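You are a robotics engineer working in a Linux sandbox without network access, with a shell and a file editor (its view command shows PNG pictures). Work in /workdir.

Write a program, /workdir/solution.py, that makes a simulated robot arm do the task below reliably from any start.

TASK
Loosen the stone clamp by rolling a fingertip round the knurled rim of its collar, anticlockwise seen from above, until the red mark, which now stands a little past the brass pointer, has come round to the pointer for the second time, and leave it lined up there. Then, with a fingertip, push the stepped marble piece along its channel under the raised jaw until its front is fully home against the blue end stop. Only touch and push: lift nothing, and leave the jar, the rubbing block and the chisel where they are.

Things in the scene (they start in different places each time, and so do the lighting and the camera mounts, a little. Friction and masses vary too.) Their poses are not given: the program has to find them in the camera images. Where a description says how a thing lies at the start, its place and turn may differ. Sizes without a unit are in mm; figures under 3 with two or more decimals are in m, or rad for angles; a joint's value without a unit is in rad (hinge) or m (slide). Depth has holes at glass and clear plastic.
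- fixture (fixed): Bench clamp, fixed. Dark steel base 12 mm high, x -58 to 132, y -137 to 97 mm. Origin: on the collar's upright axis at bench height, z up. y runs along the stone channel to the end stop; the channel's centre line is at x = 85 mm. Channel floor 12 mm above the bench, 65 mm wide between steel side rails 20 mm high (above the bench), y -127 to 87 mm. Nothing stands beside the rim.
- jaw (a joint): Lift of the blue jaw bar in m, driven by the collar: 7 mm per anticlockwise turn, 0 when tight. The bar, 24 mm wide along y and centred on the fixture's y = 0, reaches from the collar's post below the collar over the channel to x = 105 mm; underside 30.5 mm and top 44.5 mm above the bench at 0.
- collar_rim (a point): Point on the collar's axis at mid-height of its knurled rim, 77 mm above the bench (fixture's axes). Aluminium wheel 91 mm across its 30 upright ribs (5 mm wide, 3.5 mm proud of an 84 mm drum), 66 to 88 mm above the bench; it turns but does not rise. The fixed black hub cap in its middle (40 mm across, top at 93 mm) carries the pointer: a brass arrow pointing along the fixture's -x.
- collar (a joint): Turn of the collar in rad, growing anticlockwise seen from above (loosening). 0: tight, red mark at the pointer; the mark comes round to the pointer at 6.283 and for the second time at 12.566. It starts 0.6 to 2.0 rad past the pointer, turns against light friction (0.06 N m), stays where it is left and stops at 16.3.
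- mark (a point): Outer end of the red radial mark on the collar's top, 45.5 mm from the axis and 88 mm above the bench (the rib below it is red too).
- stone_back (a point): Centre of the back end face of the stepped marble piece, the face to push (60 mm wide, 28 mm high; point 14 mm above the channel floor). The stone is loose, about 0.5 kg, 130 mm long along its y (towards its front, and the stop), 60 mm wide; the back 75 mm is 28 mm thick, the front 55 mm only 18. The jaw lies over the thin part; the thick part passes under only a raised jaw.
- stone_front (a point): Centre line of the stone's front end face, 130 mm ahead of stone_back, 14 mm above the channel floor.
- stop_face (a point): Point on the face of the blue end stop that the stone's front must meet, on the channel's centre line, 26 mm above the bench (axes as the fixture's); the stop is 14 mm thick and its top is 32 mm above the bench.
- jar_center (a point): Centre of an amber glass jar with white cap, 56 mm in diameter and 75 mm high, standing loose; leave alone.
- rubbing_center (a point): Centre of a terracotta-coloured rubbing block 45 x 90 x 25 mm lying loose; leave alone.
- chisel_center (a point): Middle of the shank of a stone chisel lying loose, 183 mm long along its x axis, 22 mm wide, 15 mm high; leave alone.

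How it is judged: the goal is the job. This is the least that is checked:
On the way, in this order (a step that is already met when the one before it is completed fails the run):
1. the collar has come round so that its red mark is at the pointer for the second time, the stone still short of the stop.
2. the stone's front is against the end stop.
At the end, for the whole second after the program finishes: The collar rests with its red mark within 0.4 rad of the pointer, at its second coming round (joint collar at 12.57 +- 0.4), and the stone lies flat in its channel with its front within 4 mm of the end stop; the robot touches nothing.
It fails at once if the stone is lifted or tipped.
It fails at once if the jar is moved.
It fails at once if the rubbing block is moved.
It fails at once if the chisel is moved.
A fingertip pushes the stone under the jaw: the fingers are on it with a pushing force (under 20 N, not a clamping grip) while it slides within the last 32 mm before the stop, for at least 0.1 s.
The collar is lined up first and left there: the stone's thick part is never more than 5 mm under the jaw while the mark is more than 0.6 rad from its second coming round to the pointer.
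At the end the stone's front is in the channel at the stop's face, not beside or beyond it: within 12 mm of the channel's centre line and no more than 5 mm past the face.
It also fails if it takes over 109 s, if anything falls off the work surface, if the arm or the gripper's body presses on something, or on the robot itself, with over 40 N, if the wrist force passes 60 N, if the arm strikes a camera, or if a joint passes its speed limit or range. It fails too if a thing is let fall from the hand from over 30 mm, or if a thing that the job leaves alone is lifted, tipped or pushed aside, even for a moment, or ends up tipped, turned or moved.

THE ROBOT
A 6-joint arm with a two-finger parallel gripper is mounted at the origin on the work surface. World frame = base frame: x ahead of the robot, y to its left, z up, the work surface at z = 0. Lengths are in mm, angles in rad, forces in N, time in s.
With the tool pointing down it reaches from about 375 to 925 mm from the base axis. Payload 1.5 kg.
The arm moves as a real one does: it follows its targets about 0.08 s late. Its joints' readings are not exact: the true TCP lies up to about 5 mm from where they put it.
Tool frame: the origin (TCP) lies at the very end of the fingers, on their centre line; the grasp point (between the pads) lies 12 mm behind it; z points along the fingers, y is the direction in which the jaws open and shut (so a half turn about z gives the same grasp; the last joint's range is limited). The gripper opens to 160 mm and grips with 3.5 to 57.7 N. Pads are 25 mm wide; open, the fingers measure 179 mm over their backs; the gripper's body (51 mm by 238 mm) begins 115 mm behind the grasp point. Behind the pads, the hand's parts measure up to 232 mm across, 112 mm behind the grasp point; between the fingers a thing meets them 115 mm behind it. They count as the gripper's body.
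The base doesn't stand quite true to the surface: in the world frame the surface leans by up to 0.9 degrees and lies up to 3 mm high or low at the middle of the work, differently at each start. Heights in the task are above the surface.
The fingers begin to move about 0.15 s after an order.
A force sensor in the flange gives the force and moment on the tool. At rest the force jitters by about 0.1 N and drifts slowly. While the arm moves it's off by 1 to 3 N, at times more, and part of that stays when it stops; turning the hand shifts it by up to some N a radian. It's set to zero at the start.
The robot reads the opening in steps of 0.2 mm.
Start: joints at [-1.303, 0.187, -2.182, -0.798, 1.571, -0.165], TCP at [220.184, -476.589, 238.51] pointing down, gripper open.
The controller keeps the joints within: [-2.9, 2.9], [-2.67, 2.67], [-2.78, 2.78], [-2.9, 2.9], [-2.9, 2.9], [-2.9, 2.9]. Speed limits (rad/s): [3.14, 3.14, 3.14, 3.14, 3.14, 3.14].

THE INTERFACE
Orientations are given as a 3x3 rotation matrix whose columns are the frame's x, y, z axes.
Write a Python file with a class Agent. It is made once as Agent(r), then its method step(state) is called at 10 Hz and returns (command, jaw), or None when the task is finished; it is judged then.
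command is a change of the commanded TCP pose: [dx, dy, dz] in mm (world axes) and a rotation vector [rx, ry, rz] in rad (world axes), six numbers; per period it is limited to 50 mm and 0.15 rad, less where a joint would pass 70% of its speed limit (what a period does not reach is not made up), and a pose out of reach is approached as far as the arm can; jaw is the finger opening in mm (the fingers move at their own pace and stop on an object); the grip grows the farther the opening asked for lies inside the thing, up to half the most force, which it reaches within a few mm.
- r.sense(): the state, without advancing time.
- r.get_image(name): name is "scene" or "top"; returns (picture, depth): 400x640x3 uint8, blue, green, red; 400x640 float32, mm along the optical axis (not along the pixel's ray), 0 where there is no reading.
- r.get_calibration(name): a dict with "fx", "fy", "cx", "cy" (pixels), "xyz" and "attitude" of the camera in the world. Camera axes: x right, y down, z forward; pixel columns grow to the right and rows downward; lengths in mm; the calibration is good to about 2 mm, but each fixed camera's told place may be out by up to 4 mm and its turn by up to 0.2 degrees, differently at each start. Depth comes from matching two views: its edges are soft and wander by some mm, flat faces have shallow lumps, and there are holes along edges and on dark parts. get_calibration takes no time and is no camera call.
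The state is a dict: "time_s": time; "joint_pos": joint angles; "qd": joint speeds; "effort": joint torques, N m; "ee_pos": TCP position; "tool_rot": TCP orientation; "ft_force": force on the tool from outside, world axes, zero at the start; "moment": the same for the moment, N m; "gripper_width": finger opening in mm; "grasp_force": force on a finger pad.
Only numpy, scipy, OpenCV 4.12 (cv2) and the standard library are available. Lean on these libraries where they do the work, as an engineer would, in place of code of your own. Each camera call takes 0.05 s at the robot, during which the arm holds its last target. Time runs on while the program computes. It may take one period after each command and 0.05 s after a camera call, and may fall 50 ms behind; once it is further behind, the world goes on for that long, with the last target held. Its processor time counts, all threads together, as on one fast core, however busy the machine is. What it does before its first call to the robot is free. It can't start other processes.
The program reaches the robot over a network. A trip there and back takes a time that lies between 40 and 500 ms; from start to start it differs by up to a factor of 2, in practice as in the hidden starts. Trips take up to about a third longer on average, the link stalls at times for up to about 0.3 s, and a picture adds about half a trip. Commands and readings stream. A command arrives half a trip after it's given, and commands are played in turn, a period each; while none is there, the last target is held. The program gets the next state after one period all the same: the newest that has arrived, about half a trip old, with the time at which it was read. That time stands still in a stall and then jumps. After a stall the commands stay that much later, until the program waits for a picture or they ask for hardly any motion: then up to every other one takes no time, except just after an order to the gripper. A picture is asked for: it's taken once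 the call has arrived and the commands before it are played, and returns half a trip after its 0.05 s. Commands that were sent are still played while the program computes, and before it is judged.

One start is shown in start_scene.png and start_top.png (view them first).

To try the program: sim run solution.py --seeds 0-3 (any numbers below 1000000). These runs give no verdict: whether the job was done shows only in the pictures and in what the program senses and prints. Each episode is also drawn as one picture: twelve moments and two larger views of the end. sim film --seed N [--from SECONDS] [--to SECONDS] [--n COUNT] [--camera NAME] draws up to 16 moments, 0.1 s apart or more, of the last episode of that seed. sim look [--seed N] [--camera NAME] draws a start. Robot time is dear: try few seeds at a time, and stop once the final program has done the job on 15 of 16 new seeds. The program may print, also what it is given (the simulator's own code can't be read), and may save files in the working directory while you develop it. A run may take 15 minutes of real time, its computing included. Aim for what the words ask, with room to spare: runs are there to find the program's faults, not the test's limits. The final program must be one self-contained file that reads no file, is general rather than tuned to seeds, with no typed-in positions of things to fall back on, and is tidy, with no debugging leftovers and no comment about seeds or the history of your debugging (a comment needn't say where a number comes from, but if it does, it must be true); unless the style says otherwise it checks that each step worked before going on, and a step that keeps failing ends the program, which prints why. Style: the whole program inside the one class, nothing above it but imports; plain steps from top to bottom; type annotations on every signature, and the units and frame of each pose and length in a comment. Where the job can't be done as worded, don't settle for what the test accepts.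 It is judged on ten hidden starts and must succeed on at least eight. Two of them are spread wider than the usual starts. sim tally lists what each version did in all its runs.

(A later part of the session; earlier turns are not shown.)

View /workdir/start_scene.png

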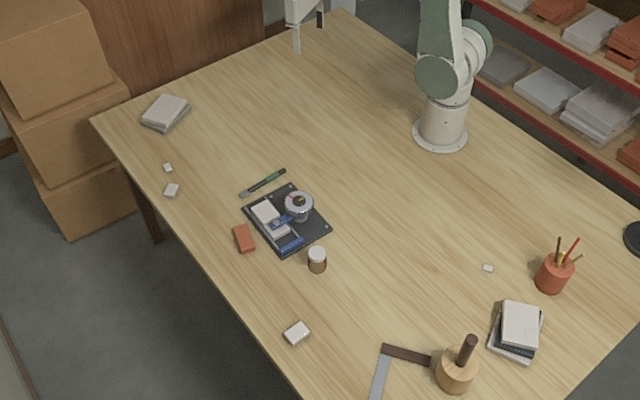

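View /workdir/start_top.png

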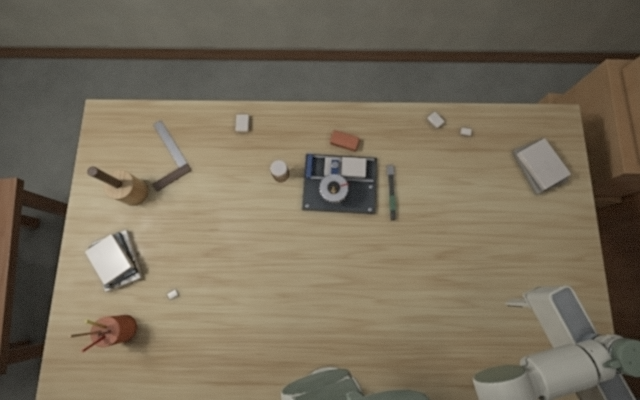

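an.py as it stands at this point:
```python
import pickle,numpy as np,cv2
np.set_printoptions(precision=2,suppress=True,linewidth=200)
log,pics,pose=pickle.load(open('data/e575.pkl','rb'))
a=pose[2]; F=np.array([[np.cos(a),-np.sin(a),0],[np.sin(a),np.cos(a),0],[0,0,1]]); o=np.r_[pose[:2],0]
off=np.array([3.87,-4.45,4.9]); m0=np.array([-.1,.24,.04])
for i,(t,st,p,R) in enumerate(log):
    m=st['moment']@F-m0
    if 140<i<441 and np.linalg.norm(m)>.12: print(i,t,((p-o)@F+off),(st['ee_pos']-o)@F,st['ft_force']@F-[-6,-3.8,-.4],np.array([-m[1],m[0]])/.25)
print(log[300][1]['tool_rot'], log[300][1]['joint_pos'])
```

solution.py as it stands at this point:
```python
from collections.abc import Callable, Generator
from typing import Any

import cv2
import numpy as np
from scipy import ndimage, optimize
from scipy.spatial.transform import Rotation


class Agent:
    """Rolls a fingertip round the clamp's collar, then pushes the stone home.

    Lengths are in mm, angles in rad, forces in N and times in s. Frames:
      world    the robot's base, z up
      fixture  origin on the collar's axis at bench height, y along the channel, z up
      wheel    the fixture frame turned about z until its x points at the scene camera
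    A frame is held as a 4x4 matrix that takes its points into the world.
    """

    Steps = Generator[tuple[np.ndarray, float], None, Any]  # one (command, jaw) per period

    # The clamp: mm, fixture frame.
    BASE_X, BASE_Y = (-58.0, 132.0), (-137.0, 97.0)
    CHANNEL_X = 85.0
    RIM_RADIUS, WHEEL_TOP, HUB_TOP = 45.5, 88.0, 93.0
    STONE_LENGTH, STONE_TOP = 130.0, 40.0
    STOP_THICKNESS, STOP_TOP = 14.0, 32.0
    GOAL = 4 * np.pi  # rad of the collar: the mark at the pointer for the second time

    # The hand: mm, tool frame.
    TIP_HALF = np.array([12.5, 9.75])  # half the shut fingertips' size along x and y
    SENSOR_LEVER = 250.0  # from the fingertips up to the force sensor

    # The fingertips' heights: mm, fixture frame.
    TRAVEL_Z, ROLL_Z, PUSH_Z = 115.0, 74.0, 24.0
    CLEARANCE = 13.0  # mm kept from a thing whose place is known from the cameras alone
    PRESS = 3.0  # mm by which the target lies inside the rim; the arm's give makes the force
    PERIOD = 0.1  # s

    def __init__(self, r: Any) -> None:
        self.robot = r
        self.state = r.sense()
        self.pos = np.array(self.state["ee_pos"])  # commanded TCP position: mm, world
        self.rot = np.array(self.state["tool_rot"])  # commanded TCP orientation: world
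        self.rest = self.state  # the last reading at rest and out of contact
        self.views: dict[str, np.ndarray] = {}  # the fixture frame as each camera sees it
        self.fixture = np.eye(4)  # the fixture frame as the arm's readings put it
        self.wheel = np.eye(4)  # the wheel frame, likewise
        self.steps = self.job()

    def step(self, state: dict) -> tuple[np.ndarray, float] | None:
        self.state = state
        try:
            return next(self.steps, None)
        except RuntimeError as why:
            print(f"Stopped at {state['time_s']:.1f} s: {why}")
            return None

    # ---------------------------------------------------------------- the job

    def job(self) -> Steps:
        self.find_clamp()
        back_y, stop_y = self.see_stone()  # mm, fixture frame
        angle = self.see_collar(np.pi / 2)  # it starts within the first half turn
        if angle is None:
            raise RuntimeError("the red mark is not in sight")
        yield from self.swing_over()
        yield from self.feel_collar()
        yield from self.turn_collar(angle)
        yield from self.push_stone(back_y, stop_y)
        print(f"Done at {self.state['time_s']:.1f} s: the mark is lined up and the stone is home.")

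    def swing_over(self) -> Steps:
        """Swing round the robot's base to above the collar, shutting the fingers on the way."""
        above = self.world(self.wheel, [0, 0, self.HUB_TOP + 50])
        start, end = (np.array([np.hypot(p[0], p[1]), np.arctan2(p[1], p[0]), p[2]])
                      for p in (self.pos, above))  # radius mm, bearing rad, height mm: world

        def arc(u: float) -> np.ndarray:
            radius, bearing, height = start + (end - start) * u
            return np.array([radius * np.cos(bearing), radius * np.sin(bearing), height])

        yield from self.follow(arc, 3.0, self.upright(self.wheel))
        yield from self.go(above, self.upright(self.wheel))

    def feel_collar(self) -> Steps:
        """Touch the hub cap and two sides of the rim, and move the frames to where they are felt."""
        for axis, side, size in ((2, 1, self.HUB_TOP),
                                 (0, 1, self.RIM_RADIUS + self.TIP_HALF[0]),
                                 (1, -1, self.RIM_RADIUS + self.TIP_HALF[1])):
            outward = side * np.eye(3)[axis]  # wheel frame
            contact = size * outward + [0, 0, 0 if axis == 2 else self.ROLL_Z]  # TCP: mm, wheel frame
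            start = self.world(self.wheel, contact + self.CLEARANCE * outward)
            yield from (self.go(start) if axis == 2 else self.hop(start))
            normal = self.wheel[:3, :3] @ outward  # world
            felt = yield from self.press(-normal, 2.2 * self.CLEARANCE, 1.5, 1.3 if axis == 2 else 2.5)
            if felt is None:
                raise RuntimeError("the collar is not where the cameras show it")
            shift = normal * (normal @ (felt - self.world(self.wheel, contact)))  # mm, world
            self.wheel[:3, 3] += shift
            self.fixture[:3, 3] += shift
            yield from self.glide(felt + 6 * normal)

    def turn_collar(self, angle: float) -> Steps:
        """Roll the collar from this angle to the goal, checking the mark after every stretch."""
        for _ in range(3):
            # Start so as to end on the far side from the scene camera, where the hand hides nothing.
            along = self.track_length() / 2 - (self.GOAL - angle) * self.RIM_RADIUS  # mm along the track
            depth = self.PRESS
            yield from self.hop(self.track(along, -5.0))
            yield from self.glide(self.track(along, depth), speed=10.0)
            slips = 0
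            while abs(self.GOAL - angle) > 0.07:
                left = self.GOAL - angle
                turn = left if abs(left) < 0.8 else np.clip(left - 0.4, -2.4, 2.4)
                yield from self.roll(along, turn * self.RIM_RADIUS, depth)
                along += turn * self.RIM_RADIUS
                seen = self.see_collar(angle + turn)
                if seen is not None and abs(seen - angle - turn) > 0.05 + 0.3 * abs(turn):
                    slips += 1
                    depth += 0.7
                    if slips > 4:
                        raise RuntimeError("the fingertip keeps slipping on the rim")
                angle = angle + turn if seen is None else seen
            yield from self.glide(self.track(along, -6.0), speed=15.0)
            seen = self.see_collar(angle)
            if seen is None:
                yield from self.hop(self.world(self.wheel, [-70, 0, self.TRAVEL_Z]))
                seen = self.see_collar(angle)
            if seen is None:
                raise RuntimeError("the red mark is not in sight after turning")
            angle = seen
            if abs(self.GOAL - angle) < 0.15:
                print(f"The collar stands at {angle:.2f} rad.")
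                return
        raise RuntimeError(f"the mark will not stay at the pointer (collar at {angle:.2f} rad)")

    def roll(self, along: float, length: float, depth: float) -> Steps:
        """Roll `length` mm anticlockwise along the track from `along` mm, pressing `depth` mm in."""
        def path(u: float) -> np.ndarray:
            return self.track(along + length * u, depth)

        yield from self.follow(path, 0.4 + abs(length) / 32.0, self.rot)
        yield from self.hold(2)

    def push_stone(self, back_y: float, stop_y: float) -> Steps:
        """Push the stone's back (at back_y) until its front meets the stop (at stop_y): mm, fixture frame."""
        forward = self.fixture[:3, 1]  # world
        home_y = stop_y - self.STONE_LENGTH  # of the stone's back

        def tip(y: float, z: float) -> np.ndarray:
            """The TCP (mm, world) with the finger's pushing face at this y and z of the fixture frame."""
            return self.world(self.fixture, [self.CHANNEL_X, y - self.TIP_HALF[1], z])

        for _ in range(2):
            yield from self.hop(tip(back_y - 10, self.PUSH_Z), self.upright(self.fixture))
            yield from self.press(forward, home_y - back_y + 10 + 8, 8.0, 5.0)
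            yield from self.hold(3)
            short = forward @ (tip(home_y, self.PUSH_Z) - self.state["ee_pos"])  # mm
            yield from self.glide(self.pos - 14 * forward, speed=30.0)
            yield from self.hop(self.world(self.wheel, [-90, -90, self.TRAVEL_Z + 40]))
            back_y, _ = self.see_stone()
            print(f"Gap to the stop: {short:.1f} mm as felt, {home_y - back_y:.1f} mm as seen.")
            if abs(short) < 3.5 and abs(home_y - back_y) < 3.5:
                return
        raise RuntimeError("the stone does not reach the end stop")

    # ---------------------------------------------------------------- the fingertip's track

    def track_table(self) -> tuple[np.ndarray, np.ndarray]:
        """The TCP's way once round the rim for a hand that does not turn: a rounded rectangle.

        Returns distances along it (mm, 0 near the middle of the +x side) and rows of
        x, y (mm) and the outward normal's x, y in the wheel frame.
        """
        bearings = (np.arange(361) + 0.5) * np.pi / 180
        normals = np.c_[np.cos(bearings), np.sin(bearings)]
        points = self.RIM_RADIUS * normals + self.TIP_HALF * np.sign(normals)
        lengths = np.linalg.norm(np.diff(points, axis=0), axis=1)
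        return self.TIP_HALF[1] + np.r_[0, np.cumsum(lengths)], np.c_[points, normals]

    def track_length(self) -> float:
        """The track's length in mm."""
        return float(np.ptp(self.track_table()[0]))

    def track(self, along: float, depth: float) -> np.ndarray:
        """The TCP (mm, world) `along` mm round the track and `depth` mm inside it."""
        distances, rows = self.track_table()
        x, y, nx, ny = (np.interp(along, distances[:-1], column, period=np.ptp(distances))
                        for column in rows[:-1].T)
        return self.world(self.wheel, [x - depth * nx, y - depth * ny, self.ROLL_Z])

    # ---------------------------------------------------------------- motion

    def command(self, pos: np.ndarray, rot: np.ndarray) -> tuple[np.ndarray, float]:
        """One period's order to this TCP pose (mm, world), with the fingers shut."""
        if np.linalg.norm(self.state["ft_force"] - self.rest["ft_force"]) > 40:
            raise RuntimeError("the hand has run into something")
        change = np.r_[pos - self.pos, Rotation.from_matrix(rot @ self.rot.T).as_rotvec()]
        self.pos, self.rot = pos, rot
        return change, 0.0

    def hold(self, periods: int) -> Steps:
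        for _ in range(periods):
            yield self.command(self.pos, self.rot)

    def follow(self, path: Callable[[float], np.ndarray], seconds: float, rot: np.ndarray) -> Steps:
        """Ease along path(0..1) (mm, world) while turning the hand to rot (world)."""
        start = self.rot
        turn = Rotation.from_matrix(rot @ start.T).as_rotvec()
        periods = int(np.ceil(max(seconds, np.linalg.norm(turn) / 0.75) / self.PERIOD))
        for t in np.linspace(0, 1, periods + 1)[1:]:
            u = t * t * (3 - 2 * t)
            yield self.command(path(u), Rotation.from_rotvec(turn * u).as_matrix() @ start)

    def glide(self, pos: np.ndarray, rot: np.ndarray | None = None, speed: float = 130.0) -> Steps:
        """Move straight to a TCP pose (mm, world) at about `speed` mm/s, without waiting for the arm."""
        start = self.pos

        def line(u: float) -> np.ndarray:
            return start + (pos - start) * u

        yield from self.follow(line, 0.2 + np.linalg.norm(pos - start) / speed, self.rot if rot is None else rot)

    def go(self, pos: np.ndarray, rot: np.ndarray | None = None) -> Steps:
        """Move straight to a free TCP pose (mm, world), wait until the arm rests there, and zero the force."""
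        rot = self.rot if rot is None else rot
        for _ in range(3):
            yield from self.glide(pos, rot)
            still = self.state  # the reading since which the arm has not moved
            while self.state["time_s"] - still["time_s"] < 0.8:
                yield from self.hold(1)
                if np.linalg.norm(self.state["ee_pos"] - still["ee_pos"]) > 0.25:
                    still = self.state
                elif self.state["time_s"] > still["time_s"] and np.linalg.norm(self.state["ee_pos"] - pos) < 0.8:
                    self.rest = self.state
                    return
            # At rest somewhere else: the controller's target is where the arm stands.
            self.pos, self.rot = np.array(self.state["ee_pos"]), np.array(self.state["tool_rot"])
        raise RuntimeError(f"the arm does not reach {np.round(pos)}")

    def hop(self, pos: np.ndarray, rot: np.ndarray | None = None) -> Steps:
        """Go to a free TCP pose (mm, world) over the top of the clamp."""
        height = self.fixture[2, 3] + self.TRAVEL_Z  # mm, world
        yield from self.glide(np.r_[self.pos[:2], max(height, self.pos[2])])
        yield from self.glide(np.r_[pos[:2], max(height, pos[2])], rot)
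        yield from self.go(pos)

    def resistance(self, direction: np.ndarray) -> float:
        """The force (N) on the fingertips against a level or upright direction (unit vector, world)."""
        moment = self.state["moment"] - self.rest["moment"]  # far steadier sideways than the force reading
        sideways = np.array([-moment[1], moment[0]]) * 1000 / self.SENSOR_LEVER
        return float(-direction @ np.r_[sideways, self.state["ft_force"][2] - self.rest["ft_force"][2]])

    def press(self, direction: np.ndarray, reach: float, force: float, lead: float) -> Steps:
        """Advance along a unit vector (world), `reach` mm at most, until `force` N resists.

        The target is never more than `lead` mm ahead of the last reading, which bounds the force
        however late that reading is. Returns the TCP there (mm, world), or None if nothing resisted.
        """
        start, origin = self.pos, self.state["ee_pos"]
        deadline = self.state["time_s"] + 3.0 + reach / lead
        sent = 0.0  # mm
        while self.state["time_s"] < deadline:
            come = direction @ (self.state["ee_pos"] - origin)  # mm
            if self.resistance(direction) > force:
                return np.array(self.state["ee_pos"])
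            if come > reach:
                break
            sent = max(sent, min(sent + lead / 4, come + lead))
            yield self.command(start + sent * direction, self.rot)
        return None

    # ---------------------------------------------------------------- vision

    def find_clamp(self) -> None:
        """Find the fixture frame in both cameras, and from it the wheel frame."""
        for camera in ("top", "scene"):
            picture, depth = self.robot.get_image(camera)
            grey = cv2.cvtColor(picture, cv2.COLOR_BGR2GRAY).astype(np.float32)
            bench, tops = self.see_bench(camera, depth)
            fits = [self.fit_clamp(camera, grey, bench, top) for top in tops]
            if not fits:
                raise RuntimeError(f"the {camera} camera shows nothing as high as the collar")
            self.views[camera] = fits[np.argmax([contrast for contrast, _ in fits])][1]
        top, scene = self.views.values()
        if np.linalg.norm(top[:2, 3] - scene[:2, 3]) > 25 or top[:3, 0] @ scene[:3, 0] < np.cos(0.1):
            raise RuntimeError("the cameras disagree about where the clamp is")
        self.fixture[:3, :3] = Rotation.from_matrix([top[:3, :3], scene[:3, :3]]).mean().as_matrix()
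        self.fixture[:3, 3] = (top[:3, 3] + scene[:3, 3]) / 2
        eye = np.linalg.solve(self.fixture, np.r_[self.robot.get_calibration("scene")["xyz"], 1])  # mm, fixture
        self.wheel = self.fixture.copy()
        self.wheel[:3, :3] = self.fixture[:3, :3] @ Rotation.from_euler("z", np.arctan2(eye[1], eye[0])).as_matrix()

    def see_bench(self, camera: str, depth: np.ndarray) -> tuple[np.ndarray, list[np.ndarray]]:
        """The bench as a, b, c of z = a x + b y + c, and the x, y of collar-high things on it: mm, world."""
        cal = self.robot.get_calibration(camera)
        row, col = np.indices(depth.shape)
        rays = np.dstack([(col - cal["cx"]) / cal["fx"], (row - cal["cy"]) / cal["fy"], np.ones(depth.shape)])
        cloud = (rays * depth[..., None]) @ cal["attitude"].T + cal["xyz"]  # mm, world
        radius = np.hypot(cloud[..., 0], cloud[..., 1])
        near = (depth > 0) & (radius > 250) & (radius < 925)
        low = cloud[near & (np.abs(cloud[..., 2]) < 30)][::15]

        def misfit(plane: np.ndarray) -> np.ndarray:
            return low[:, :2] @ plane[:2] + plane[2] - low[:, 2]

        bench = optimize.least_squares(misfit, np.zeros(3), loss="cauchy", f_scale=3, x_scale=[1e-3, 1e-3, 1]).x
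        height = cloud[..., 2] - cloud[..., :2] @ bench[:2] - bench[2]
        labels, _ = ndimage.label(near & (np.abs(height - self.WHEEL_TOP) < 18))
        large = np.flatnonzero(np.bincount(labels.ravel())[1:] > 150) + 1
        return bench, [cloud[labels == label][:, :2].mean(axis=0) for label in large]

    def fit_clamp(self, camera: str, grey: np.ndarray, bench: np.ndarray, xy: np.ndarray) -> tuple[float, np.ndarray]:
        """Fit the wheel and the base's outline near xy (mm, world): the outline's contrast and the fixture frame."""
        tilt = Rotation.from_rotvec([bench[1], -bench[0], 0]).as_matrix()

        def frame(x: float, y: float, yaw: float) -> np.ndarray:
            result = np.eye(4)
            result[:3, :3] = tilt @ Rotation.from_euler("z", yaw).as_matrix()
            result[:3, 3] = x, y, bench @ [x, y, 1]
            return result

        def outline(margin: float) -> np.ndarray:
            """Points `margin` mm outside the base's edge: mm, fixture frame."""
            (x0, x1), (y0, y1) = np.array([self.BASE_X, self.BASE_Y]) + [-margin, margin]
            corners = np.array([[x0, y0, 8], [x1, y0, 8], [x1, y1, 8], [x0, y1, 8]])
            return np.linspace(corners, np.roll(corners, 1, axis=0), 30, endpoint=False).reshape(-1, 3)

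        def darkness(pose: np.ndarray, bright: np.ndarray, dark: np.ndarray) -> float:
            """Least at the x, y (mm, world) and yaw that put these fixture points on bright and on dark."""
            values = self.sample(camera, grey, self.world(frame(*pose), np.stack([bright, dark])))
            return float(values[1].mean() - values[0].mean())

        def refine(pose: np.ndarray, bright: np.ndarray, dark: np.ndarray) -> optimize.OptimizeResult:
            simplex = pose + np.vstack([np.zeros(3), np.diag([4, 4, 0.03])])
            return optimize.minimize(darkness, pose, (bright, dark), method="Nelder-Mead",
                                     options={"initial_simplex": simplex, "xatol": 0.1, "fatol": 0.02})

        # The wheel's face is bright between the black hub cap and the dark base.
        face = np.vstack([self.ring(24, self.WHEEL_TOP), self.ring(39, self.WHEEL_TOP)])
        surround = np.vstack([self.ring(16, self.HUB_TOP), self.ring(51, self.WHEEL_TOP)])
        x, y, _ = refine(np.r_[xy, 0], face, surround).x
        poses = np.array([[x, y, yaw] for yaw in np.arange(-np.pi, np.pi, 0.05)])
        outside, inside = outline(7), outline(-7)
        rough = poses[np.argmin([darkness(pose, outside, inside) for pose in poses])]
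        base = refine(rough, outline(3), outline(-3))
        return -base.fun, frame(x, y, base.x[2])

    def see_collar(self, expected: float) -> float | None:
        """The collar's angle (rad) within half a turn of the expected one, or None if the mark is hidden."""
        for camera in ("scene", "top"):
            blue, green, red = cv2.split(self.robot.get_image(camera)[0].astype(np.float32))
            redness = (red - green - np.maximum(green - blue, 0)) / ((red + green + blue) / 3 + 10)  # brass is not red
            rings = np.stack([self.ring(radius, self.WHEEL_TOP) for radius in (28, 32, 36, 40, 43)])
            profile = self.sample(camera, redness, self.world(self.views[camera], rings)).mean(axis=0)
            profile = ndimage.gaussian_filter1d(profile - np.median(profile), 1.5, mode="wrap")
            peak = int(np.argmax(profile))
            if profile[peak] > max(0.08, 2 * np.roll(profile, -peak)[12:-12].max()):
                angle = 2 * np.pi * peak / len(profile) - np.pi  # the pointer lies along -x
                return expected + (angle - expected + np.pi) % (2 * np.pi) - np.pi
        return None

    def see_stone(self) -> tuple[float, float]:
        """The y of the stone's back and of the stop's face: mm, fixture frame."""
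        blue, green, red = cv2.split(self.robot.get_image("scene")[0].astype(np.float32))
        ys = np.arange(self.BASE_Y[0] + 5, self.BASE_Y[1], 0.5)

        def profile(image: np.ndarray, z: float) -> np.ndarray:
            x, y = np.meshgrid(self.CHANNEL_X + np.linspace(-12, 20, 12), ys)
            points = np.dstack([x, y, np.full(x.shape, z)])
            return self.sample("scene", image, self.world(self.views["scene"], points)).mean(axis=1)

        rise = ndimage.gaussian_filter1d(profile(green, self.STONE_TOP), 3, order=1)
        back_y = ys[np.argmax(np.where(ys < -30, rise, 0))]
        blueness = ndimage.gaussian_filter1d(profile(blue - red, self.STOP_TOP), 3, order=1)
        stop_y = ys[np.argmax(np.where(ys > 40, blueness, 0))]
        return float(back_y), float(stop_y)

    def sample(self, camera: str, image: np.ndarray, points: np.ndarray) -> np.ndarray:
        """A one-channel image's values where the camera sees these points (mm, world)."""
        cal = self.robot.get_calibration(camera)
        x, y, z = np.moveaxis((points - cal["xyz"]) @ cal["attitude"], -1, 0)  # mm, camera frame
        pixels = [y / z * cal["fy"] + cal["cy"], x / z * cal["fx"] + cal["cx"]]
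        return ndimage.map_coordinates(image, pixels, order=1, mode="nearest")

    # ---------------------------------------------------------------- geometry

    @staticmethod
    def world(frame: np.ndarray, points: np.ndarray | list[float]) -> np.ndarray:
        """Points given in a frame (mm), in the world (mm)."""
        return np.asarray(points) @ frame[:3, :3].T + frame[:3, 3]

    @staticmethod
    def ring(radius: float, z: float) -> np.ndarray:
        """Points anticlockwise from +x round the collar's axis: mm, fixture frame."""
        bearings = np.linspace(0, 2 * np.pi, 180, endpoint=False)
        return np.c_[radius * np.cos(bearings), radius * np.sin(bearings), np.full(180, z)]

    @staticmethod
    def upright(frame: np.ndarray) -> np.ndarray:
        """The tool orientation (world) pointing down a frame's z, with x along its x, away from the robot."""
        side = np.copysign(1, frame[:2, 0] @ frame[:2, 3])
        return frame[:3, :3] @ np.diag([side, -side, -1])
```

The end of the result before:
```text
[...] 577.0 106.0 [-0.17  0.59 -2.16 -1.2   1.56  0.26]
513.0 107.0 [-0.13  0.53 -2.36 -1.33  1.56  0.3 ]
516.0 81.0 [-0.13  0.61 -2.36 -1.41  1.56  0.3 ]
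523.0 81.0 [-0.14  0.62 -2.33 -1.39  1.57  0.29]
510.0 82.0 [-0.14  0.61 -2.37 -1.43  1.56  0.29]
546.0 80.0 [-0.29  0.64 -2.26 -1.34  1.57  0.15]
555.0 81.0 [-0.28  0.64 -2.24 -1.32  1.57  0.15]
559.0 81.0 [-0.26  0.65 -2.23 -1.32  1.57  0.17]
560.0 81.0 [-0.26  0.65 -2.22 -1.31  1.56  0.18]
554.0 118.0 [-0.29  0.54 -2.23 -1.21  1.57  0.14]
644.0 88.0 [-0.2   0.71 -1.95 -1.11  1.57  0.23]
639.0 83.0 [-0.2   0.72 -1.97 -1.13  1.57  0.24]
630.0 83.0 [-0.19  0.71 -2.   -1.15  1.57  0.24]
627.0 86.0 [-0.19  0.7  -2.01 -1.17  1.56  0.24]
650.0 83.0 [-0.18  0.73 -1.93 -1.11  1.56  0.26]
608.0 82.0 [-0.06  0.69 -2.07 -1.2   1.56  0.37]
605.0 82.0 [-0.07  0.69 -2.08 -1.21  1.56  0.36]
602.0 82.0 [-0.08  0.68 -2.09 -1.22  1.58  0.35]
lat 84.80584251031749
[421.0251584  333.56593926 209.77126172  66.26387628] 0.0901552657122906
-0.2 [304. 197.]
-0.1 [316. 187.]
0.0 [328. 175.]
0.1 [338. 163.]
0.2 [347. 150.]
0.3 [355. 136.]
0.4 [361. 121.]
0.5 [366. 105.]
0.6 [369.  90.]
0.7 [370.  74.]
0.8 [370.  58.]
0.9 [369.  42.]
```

```bash
cd /workdir; python3 - <<'E'
s=open('solution.py').read()
s=s.replace('''    TIP_HALF = np.array([12.5, 9.75])  # half the shut fingertips' size along x and y
''','''    OPENING = 1.5  # the fingers lie together without squeezing each other
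    TIP_HALF = np.array([12.5, 9.5 + OPENING / 2])  # half the fingertips' joint size along x and y
''')
s=s.replace("return change, 0.0","return change, self.OPENING")
s=s[:s.index("    @staticmethod\n    def upright")]+'''    @staticmethod
    def upright(frame: np.ndarray) -> np.ndarray:
        """The tool orientation (world) pointing down a frame's z, with x along its x, away from the robot.

        Where the rim's near side is at the edge of the arm's reach, the wrist leans a little outwards.
        """
        x, y = frame[:2, 3]  # mm, world
        distance = np.hypot(x, y)
        lean = np.clip((460 - distance) / 330, 0, 0.18)  # rad
        side = np.copysign(1, frame[:2, 0] @ [x, y])
        down = frame[:3, :3] @ np.diag([side, -side, -1])
        return Rotation.from_rotvec(np.array([-y, x, 0]) * lean / distance).as_matrix() @ down
'''
open('solution.py','w').write(s)
E
cat > mkdev.py <<'E'
import sys
s=open('solution.py').read().replace('class Agent:','class Base:')
for a,b in zip(sys.argv[1::2],sys.argv[2::2]):
    assert a in s,a
    s=s.replace(a,b)
s+='''
import pickle
class Spy:
    def __init__(s,r): s.r=r; s.pics=[]
    def sense(s): return s.r.sense()
    def get_calibration(s,n): return s.r.get_calibration(n)
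    def get_image(s,n):
        p=s.r.get_image(n); s.pics.append((n,p)); return p
class Agent(Base):
    def __init__(s,r):
        s.log=[]; s.tag=''; super().__init__(Spy(r))
    def step(s,st):
        c=super().step(st)
        s.log.append((s.tag,st,s.pos.copy(),s.rest,s.wheel.copy()))
        if c is None:
            print('log',int(s.views['top'][0,3]), 'fixture',s.fixture[:3,3].round(1),'yaw %.2f'%np.arctan2(s.fixture[1,0],s.fixture[0,0]),'shift',(s.fixture[:3,3]-(s.views['top']+s.views['scene'])[:3,3]/2).round(1))
            pickle.dump((s.log,s.robot.pics,s.views,s.fixture,{n:s.robot.get_calibration(n) for n in s.views}),open('/workdir/data/r%d.pkl'%s.views['top'][0,3],'wb'))
        return c
    def see_collar(s,e):
        n=len(s.robot.pics); a=super().see_collar(e); print('%.1f look exp %.2f seen %s (%d)'%(s.state['time_s'],e,a and round(a,2),len(s.robot.pics)-n)); return a
    def roll(s,*a):
        s.tag='roll'; yield from super().roll(*a); s.tag=''
    def press(s,*a):
        s.tag='press'; t=s.state['time_s']; p=yield from super().press(*a); s.tag=''; print('press %.1f-%.1f'%(t,s.state['time_s'])); return p
'''
open('dev.py','w').write(s)
E
python3 mkdev.py; sim run dev.py --seeds 0-1
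```

```text
seed 0: ran (67.01 s, 0.81 s of it while the program computed)
  peaks (forces smoothed over 0.04 s; joint_speed as a share of its limit): {'wrist_N': 19.34, 'joint_speed': 0.32}
  printed:
    0.0 look exp 1.57 seen 0.66 (1)
    press 8.2-13.0
    press 15.8-18.5
    press 21.7-23.3
    31.8 look exp 3.06 seen 2.76 (1)
    36.3 look exp 5.16 seen 5.13 (1)
    40.8 look exp 7.53 seen 7.4 (2)
    45.6 look exp 9.80 seen 9.7 (1)
    50.0 look exp 12.10 seen 12.04 (1)
    51.8 look exp 12.57 seen 12.53 (1)
    53.0 look exp 12.53 seen 12.53 (1)
    The collar stands at 12.53 rad.
    press 57.4-62.1
    Gap to the stop: -1.3 mm as felt, 0.5 mm as seen.
    Done at 65.3 s: the mark is lined up and the stone is home.
    log 575 fixture [576.   -8.7   5.9] yaw -0.44 shift [ 3.4 -3.9 -1.1]
seed 1: ran (59.91 s, 0.6 s of it while the program computed)
  peaks (forces smoothed over 0.04 s; joint_speed as a share of its limit): {'wrist_N': 22.08, 'joint_speed': 0.2}
  printed:
    0.0 look exp 1.57 seen 1.64 (1)
    press 7.3-9.5
    press 12.2-14.6
    press 17.7-19.1
    27.5 look exp 4.04 seen 4.05 (1)
    31.9 look exp 6.45 seen 6.42 (1)
    36.2 look exp 8.82 seen 8.69 (1)
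    40.6 look exp 11.09 seen 11.03 (1)
    43.1 look exp 12.17 seen 12.08 (1)
    44.7 look exp 12.57 seen 12.57 (1)
    45.7 look exp 12.57 seen 12.57 (1)
    The collar stands at 12.57 rad.
    press 49.5-54.7
    Gap to the stop: -0.0 mm as felt, 0.5 mm as seen.
    Done at 58.3 s: the mark is lined up and the stone is home.
    log 536 fixture [543.2  46.7   3.5] yaw 0.41 shift [ 4.5 -4.   6.8]
seed 0 drawn, picture: /workdir/pics/film_9_0.png
seed 1 drawn, picture: /workdir/pics/film_9_1.png
2 run
```

View /workdir/pics/film_9_0.png

```bash
cd /workdir; cat > plot.py <<'E'
import pickle,numpy as np,cv2,sys
rows=[]
for k in sys.argv[1:]:
    log,pics,views,fx,cal=pickle.load(open('data/r%s.pkl'%k,'rb'))
    im=np.full((420,1900,3),255,np.uint8); t=np.array([l[1]['time_s'] for l in log]); sc=1900/max(t[-1],60)
    M=np.array([l[1]['moment']-l[3]['moment'] for l in log]); Fl=np.hypot(M[:,0],M[:,1])*4
    Fz=np.array([l[1]['ft_force'][2]-l[3]['ft_force'][2] for l in log])
    W=np.linalg.inv(fx); P=np.array([l[1]['ee_pos'] for l in log])@W[:3,:3].T+W[:3,3]
    for v in range(-10,31,5): cv2.line(im,(0,310-v*10),(1900,310-v*10),(210,210,210) if v else (0,0,0)); cv2.putText(im,str(v),(0,310-v*10),0,.4,(0,0,0))
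    for s in range(0,110,10): cv2.putText(im,str(s),(int(s*sc),415),0,.4,(0,0,0))
    for y,c in((Fl,(0,0,255)),(Fz,(255,0,0)),(np.clip(P[:,2]-74+20,-10,30),(0,150,0)),(np.array([l[1]['grasp_force'] for l in log]),(200,0,200))):
        cv2.polylines(im,[np.c_[t*sc,310-y*10].astype(np.int32)],False,c,1,cv2.LINE_AA)
    rows.append(im)
    r=np.array([l[0]=='roll' for l in log]); print(k,'roll F pct',np.percentile(Fl[r],[1,10,50,90,100]).round(1),'z',P[r,2].min().round(1),P[r,2].max().round(1),'push max',Fl[P[:,2]<40].max(initial=0).round(1),'q3min',min(l[1]['joint_pos'][2] for l in log).round(2))
cv2.imwrite('a.png',np.vstack(rows))
E
python3 plot.py 575 536; sim tally
```

View /workdir/a.png

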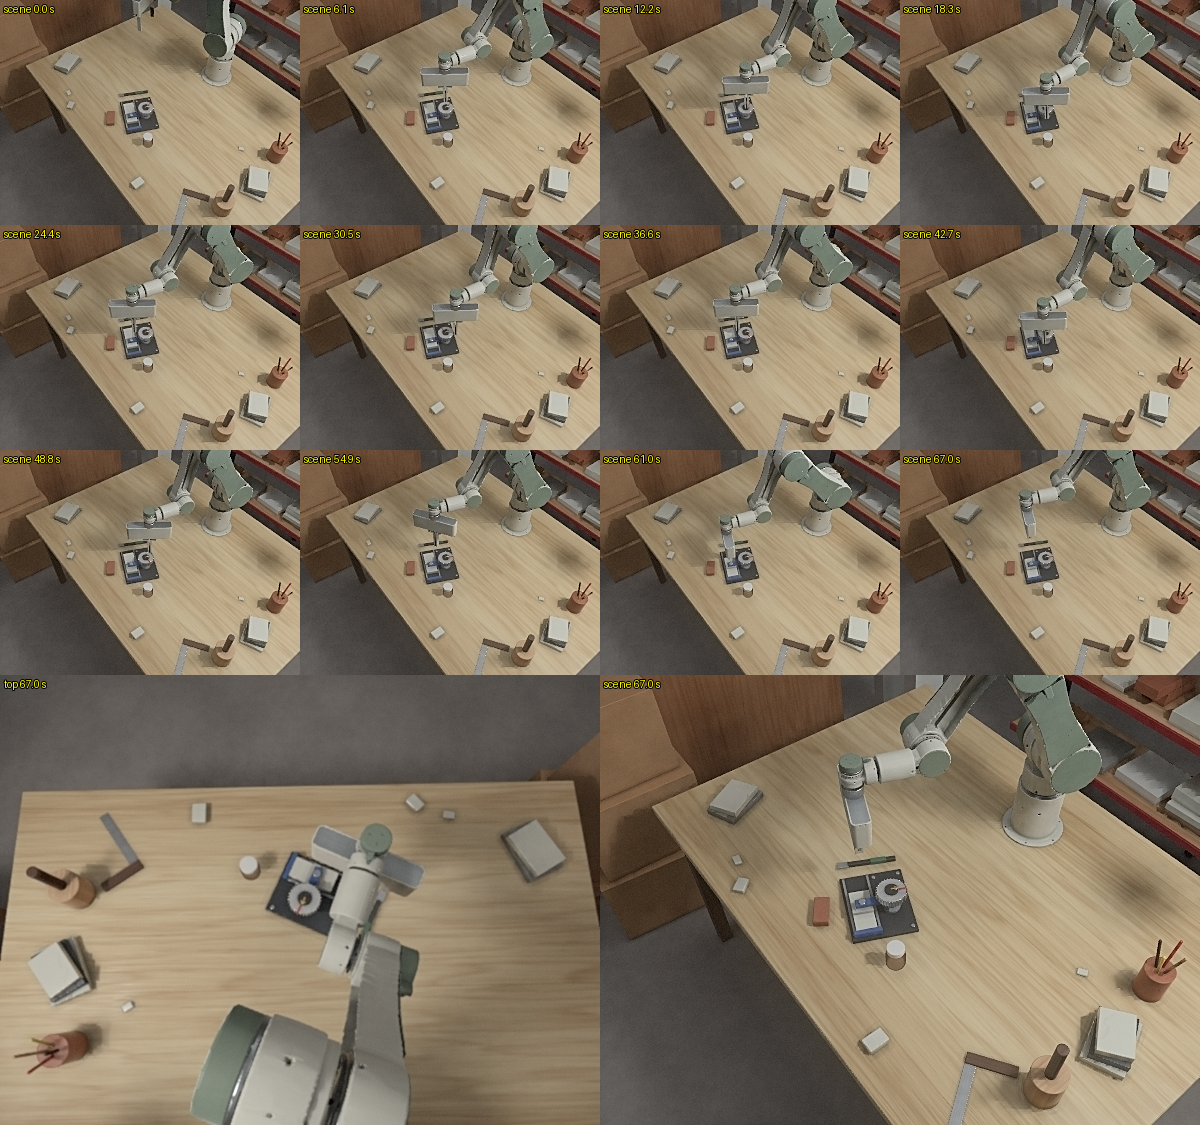

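```text
575 roll F pct [ 1.1  1.6  4.9 11.3 13.7] z 72.9 74.8 push max 9.4 q3min -2.34
536 roll F pct [ 1.4  1.8  5.7 11.1 13.4] z 72.4 74.8 push max 9.4 q3min -2.42
version 1, grab.py: 6 runs, on seeds 0-5; peak wrist force 0 N, highest fall 0 mm, largest shift of a thing to be left alone 0 mm
version 2, exp.py: 1 runs, on seeds 0; peak wrist force 29 N, highest fall 0 mm, largest shift of a thing to be left alone 0 mm
version 3, dev.py: 2 runs, on seeds 0-1; peak wrist force 22 N, highest fall 0 mm, largest shift of a thing to be left alone 0 mm
The program as it stands hasn't run.
```

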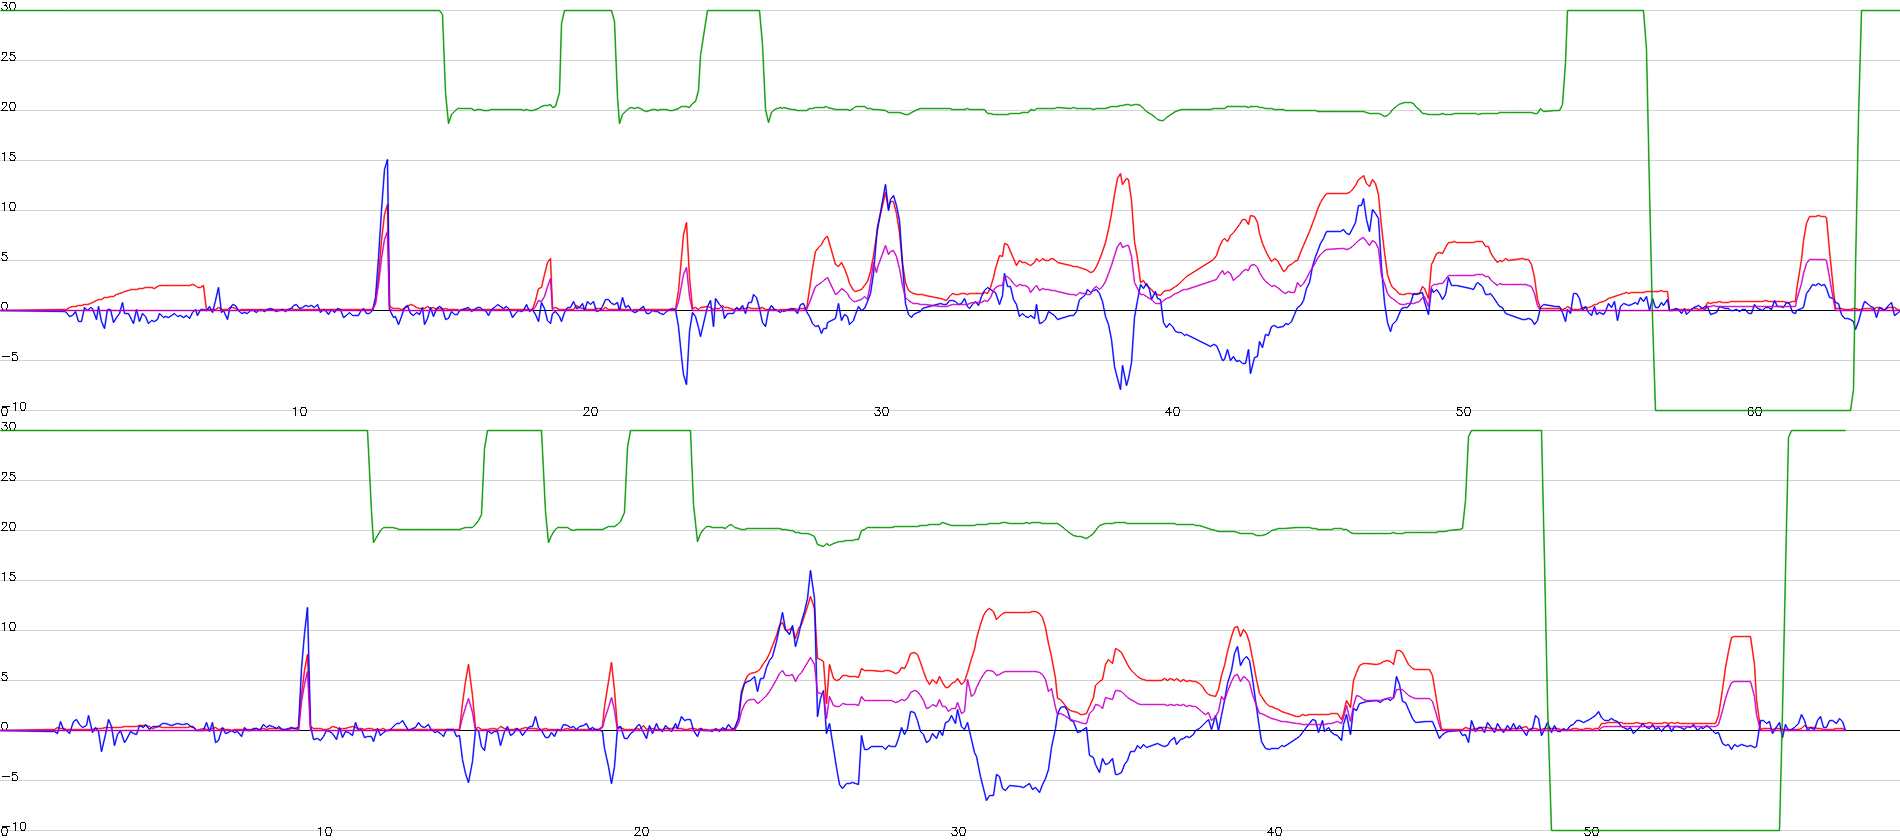

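```bash
cd /workdir; python3 - <<'E'
s=open('solution.py').read()
def rep(a,b):
    global s
    assert a in s,a
    s=s.replace(a,b)
rep("PRESS = 3.0 ","PRESS = 3.4 ")
rep('''    PERIOD = 0.1  # s
''','''    PERIOD, TIME_LIMIT = 0.1, 106.0  # s
''')
rep('''        try:
            return next''','''        try:
            if state["time_s"] > self.TIME_LIMIT:
                raise RuntimeError("out of time")
            return next''')
rep('''        yield from self.push_stone(back_y, stop_y)
''','''        yield from self.push_stone(back_y, stop_y)
        angle = self.see_collar(self.GOAL)
        if angle is None or abs(angle - self.GOAL) > 0.25:
            raise RuntimeError("the mark is no longer seen at the pointer")
''')
a=s.index("    def turn_collar"); b=s.index("    def roll(")
s=s[:a]+'''    def turn_collar(self, angle: float) -> Steps:
        """Roll the collar from this angle (rad) to the goal, checking the mark after every stretch."""
        depth = self.PRESS  # mm
        for _ in range(3):
            # Start so as to end on the far side from the scene camera, where the hand hides nothing.
            along = self.track_length() / 2 - (self.GOAL - angle) * self.RIM_RADIUS  # mm round the track
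            yield from self.hop(self.track(along, -5.0))
            yield from self.glide(self.track(along, depth), speed=10.0)
            for _ in range(9):
                left = self.GOAL - angle
                if abs(left) < 0.07:
                    break
                # Stretches stay under half a turn, so that the mark tells the whole turns too.
                turn = left if abs(left) < 0.8 else np.clip(left - np.copysign(0.4, left), -2.4, 2.4)
                yield from self.roll(along, turn * self.RIM_RADIUS, depth)
                along += turn * self.RIM_RADIUS
                expected = angle + turn
                seen = self.see_collar(expected)
                angle = expected if seen is None else seen
                if abs(angle - expected) > 0.1 + 0.25 * abs(turn):  # it slipped: press harder
                    depth = min(depth + 0.6, self.PRESS + 1.8)
            yield from self.glide(self.track(along, -6.0), speed=15.0)
            seen = self.see_collar(angle)
            if seen is None:
                yield from self.stand_clear()
                seen = self.see_collar(angle)
            if seen is None:
                raise RuntimeError("the red mark is not in sight after turning")
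            angle = seen
            if abs(self.GOAL - angle) < 0.15:
                print(f"The collar stands at {angle:.2f} rad.")
                return
        raise RuntimeError(f"the mark does not come to the pointer (collar at {angle:.2f} rad)")

'''+s[b:]
rep('''            yield from self.press(forward, home_y - back_y + 10 + 8, 8.0, 5.0)
''','''            felt = yield from self.press(forward, reach=home_y - back_y + 18, force=6.0, lead=4.0)
''')
rep('''            yield from self.hold(3)
            short = forward @ (tip(home_y, self.PUSH_Z) - self.state["ee_pos"])  # mm
            yield from self.glide(self.pos - 14 * forward, speed=30.0)
            yield from self.hop(self.world(self.wheel, [-90, -90, self.TRAVEL_Z + 40]))
            back_y, _ = self.see_stone()
            print(f"Gap to the stop: {short:.1f} mm as felt, {home_y - back_y:.1f} mm as seen.")
            if abs(short) < 3.5 and abs(home_y - back_y) < 3.5:
                return
        raise RuntimeError("the stone does not reach the end stop")
''','''            yield from self.glide(self.pos - 14 * forward, speed=30.0)
            yield from self.stand_clear()
            back_y, _ = self.see_stone()
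            if felt is not None:
                gaps = forward @ (tip(home_y, self.PUSH_Z) - felt), home_y - back_y  # mm
                print(f"Gap to the stop: {gaps[0]:.1f} mm as felt, {gaps[1]:.1f} mm as seen.")
                if np.abs(gaps).max() < 3.5:
                    return
        raise RuntimeError("the stone does not come to rest against the end stop")

    def stand_clear(self) -> Steps:
        """Raise the hand to where it hides nothing of the clamp from the scene camera."""
        yield from self.hop(self.world(self.wheel, [-90, -90, self.TRAVEL_Z + 40]))
''')
rep('''            felt = yield from self.press(-normal, 2.2 * self.CLEARANCE, 1.5, 1.3 if axis == 2 else 2.5)
''','''            lead = 1.3 if axis == 2 else 2.5  # mm; the arm is stiffest downwards
            felt = yield from self.press(-normal, reach=2.2 * self.CLEARANCE, force=2.0, lead=lead)
''')
rep('''        return self.world(self.wheel, [x - depth * nx, y - depth * ny, self.ROLL_Z])
''','''        normal = self.wheel[:3, :2] @ [nx, ny]  # world
        # A finger that leans over the wheel meets the rim's upper edge first.
        overhang = max(0.0, self.rot[:, 2] @ normal) * (self.WHEEL_TOP - self.ROLL_Z)  # mm
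        return self.world(self.wheel, [x, y, self.ROLL_Z]) + (overhang - depth) * normal
''')
open('solution.py','w').write(s)
E
sed -i 's/def press(s,\*a):/def press(s,*a,**k):/; s/super().press(\*a)/super().press(*a,**k)/' mkdev.py
for i in $(seq 10 39); do sim look --seed $i --camera top; done | tail -2; ls pics | head -50
```

```text
picture: /workdir/pics/look_30.png
picture: /workdir/pics/look_31.png
film_7_0.png
film_9_0.png
film_9_1.png
look_10.png
look_11.png
look_12.png
look_13.png
look_14.png
look_15.png
look_16.png
look_17.png
look_18.png
look_19.png
look_2.png
look_20.png
look_21.png
look_22.png
look_23.png
look_24.png
look_25.png
look_26.png
look_27.png
look_28.png
look_29.png
look_3.png
look_30.png
look_31.png
look_4.png
look_5.png
look_6.png
look_7.png
look_8.png
look_9.png
part_0_0.png
```

```bash
cd /workdir; python3 - <<'E'
import cv2,numpy as np
T=[]
for k in range(2,32):
    im=cv2.imread('pics/look_%d.png'%k); h,w=im.shape[:2]; im=cv2.resize(im,(640,400))[100:310,190:450].copy()
    cv2.putText(im,str(k+8),(3,18),0,.6,(0,0,255),2); T.append(im)
print(h,w)
cv2.imwrite('a.png',np.vstack([np.hstack(T[i:i+6]) for i in range(0,30,6)]))
E
```

View /workdir/a.png

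```text
400 640
```

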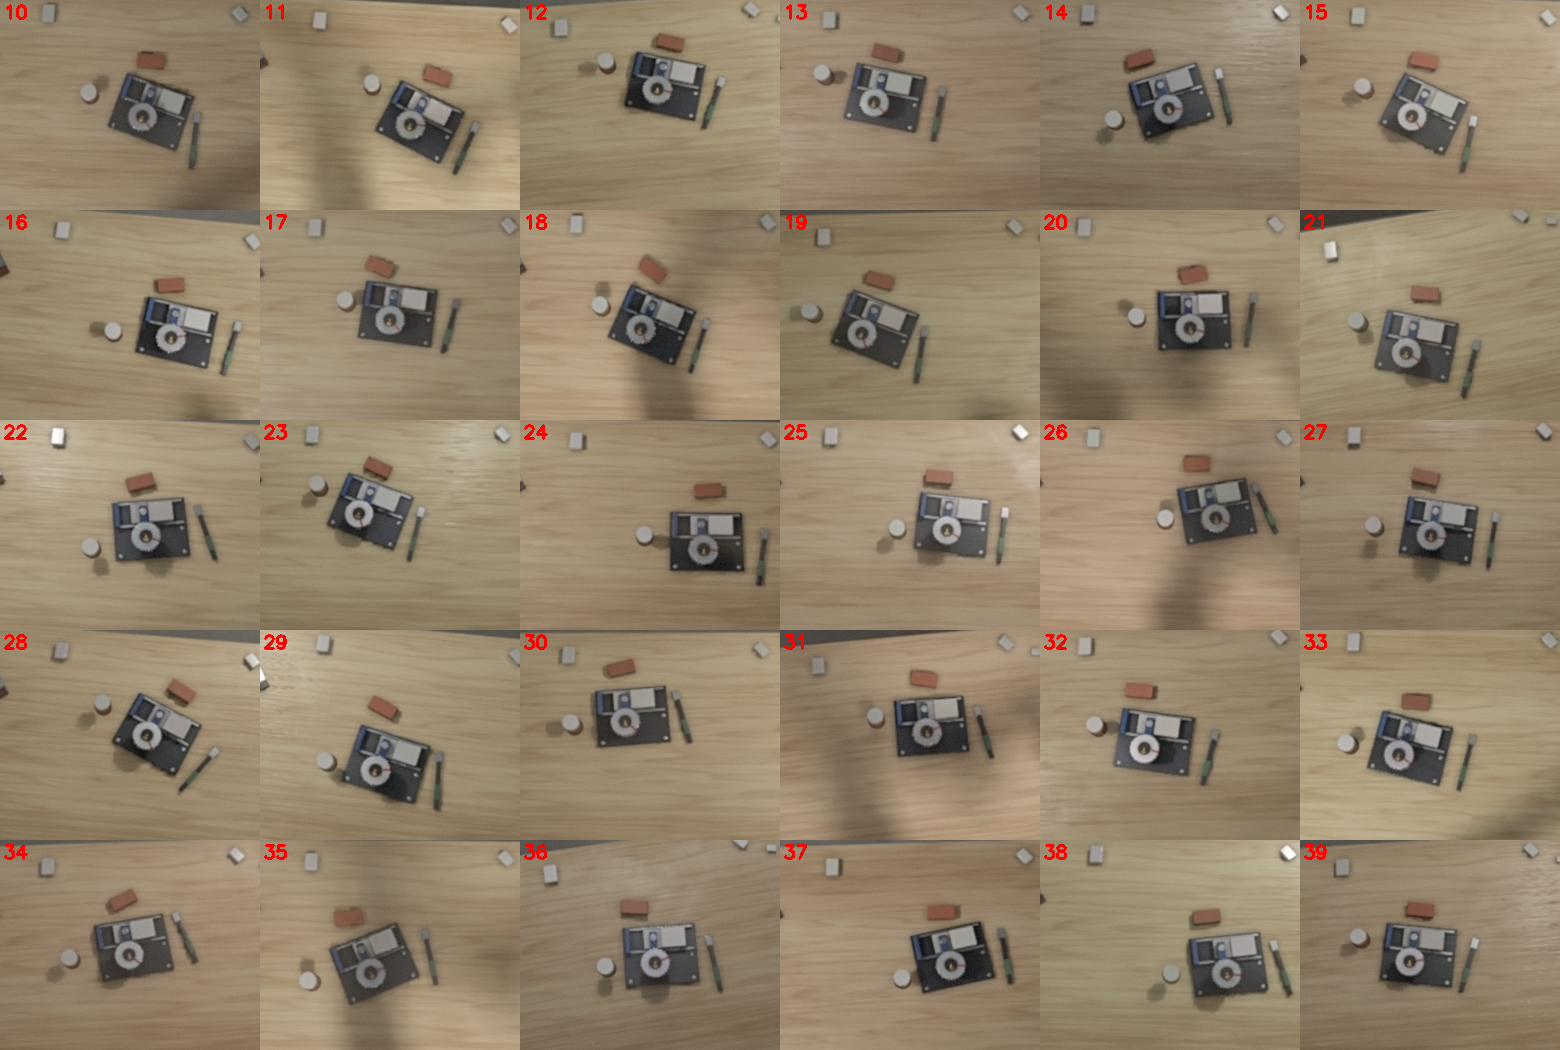

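```bash
cd /workdir; python3 - <<'E'
s=open('solution.py').read()
a=s.index("    def feel_collar"); b=s.index("    def turn_collar")
s=s[:a]+'''    def feel_collar(self) -> Steps:
        """Touch the hub cap, then the rim's -x and -y sides (wheel frame), to place the clamp exactly."""
        x_axis, y_axis, z_axis = self.wheel[:3, :3].T  # world
        hub = self.world(self.wheel, [0, 0, self.HUB_TOP])  # mm, world
        yield from self.go(hub + self.CLEARANCE * z_axis)
        yield from self.feel(hub, z_axis, lead=1.3)  # a short lead: the arm is stiffest downwards
        for share, normal in ((0.5, -x_axis), (0.75, -y_axis)):
            contact = self.track(share * self.track_length(), 0.0)  # mm, world
            yield from self.hop(contact + self.CLEARANCE * normal)
            yield from self.feel(contact, normal, lead=2.5)

    def feel(self, contact: np.ndarray, normal: np.ndarray, lead: float) -> Steps:
        """Touch a face expected with the TCP at `contact` (mm, world) and shift the frames along its normal."""
        felt = yield from self.press(-normal, reach=2.2 * self.CLEARANCE, force=2.0, lead=lead)
        if felt is None:
            raise RuntimeError("the collar is not where the cameras show it")
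        shift = normal * (normal @ (felt - contact))  # mm, world
        self.wheel[:3, 3] += shift
        self.fixture[:3, 3] += shift
        yield from self.glide(felt + 6 * normal)

'''+s[b:]
open('solution.py','w').write(s)
E
python3 mkdev.py; sim run dev.py --seeds 29; sim run dev.py --seeds 26; python3 mkdev.py "(460 - distance)" "(900 - distance)"; sim run dev.py --seeds 21
```

```text
seed 29: ran (64.66 s, 0.95 s of it while the program computed)
  peaks (forces smoothed over 0.04 s; joint_speed as a share of its limit): {'wrist_N': 20.09, 'joint_speed': 0.37}
  printed:
    0.0 look exp 1.57 seen 1.88 (1)
    press 8.5-11.7
    press 14.2-16.7
    press 19.8-22.1
    30.6 look exp 4.28 seen 4.19 (1)
    35.0 look exp 6.59 seen 6.63 (1)
    39.4 look exp 9.03 seen 8.76 (1)
    43.8 look exp 11.16 seen 11.14 (1)
    46.2 look exp 12.17 seen 12.15 (1)
    47.7 look exp 12.57 seen 12.57 (1)
    48.9 look exp 12.57 seen 12.57 (1)
    The collar stands at 12.57 rad.
    press 52.7-59.6
    Gap to the stop: 0.1 mm as felt, 1.0 mm as seen.
    62.7 look exp 12.57 seen 12.57 (1)
    Done at 62.7 s: the mark is lined up and the stone is home.
    log 447 fixture [451.4  74.4   3.3] yaw -0.21 shift [ 0.9 -0.6  4.5]
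seed 29 drawn, picture: /workdir/pics/film_10_29.png
1 run
seed 26: ran (65.88 s, 0.9 s of it while the program computed)
  peaks (forces smoothed over 0.04 s; joint_speed as a share of its limit): {'wrist_N': 23.83, 'joint_speed': 0.31}
  printed:
    0.0 look exp 1.57 seen 0.94 (1)
    press 8.7-11.5
    press 14.2-16.6
    press 19.7-21.2
    29.6 look exp 3.34 seen 3.07 (1)
    34.2 look exp 5.47 seen 5.45 (1)
    38.6 look exp 7.85 seen 7.71 (2)
    43.4 look exp 10.11 seen 10.02 (1)
    47.5 look exp 12.17 seen 12.11 (1)
    49.1 look exp 12.57 seen 12.57 (1)
    50.4 look exp 12.57 seen 12.53 (1)
    The collar stands at 12.53 rad.
    press 54.2-60.4
    Gap to the stop: -1.1 mm as felt, 0.0 mm as seen.
    63.8 look exp 12.57 seen 12.57 (1)
    Done at 63.8 s: the mark is lined up and the stone is home.
    log 572 fixture [ 580.6 -105.8    2. ] yaw 0.19 shift [ 3.9 -4.2  5.5]
seed 26 drawn, picture: /workdir/pics/film_11_26.png
1 run
seed 21: ran (64.83 s, 0.65 s of it while the program computed)
  peaks (forces smoothed over 0.04 s; joint_speed as a share of its limit): {'wrist_N': 12.43, 'joint_speed': 0.3}
  printed:
    0.0 look exp 1.57 seen 1.26 (1)
    press 8.3-12.3
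    press 14.9-16.9
    press 20.0-21.9
    30.4 look exp 3.66 seen 3.53 (1)
    34.7 look exp 5.93 seen 5.97 (1)
    39.0 look exp 8.37 seen 10.33 (1)
    42.6 look exp 12.17 seen 9.22 (1)
    46.9 look exp 11.62 seen 11.69 (1)
    48.4 look exp 12.17 seen 12.15 (1)
    49.9 look exp 12.57 seen 12.6 (1)
    51.1 look exp 12.60 seen 12.6 (1)
    The collar stands at 12.60 rad.
    press 54.9-60.0
    Gap to the stop: 1.3 mm as felt, 0.5 mm as seen.
    63.0 look exp 12.57 seen 12.6 (1)
    Done at 63.0 s: the mark is lined up and the stone is home.
    log 475 fixture [476.2 101.1   7.4] yaw -0.37 shift [ 0.4 -4.   0.8]
seed 21 drawn, picture: /workdir/pics/film_12_21.png
1 run
```

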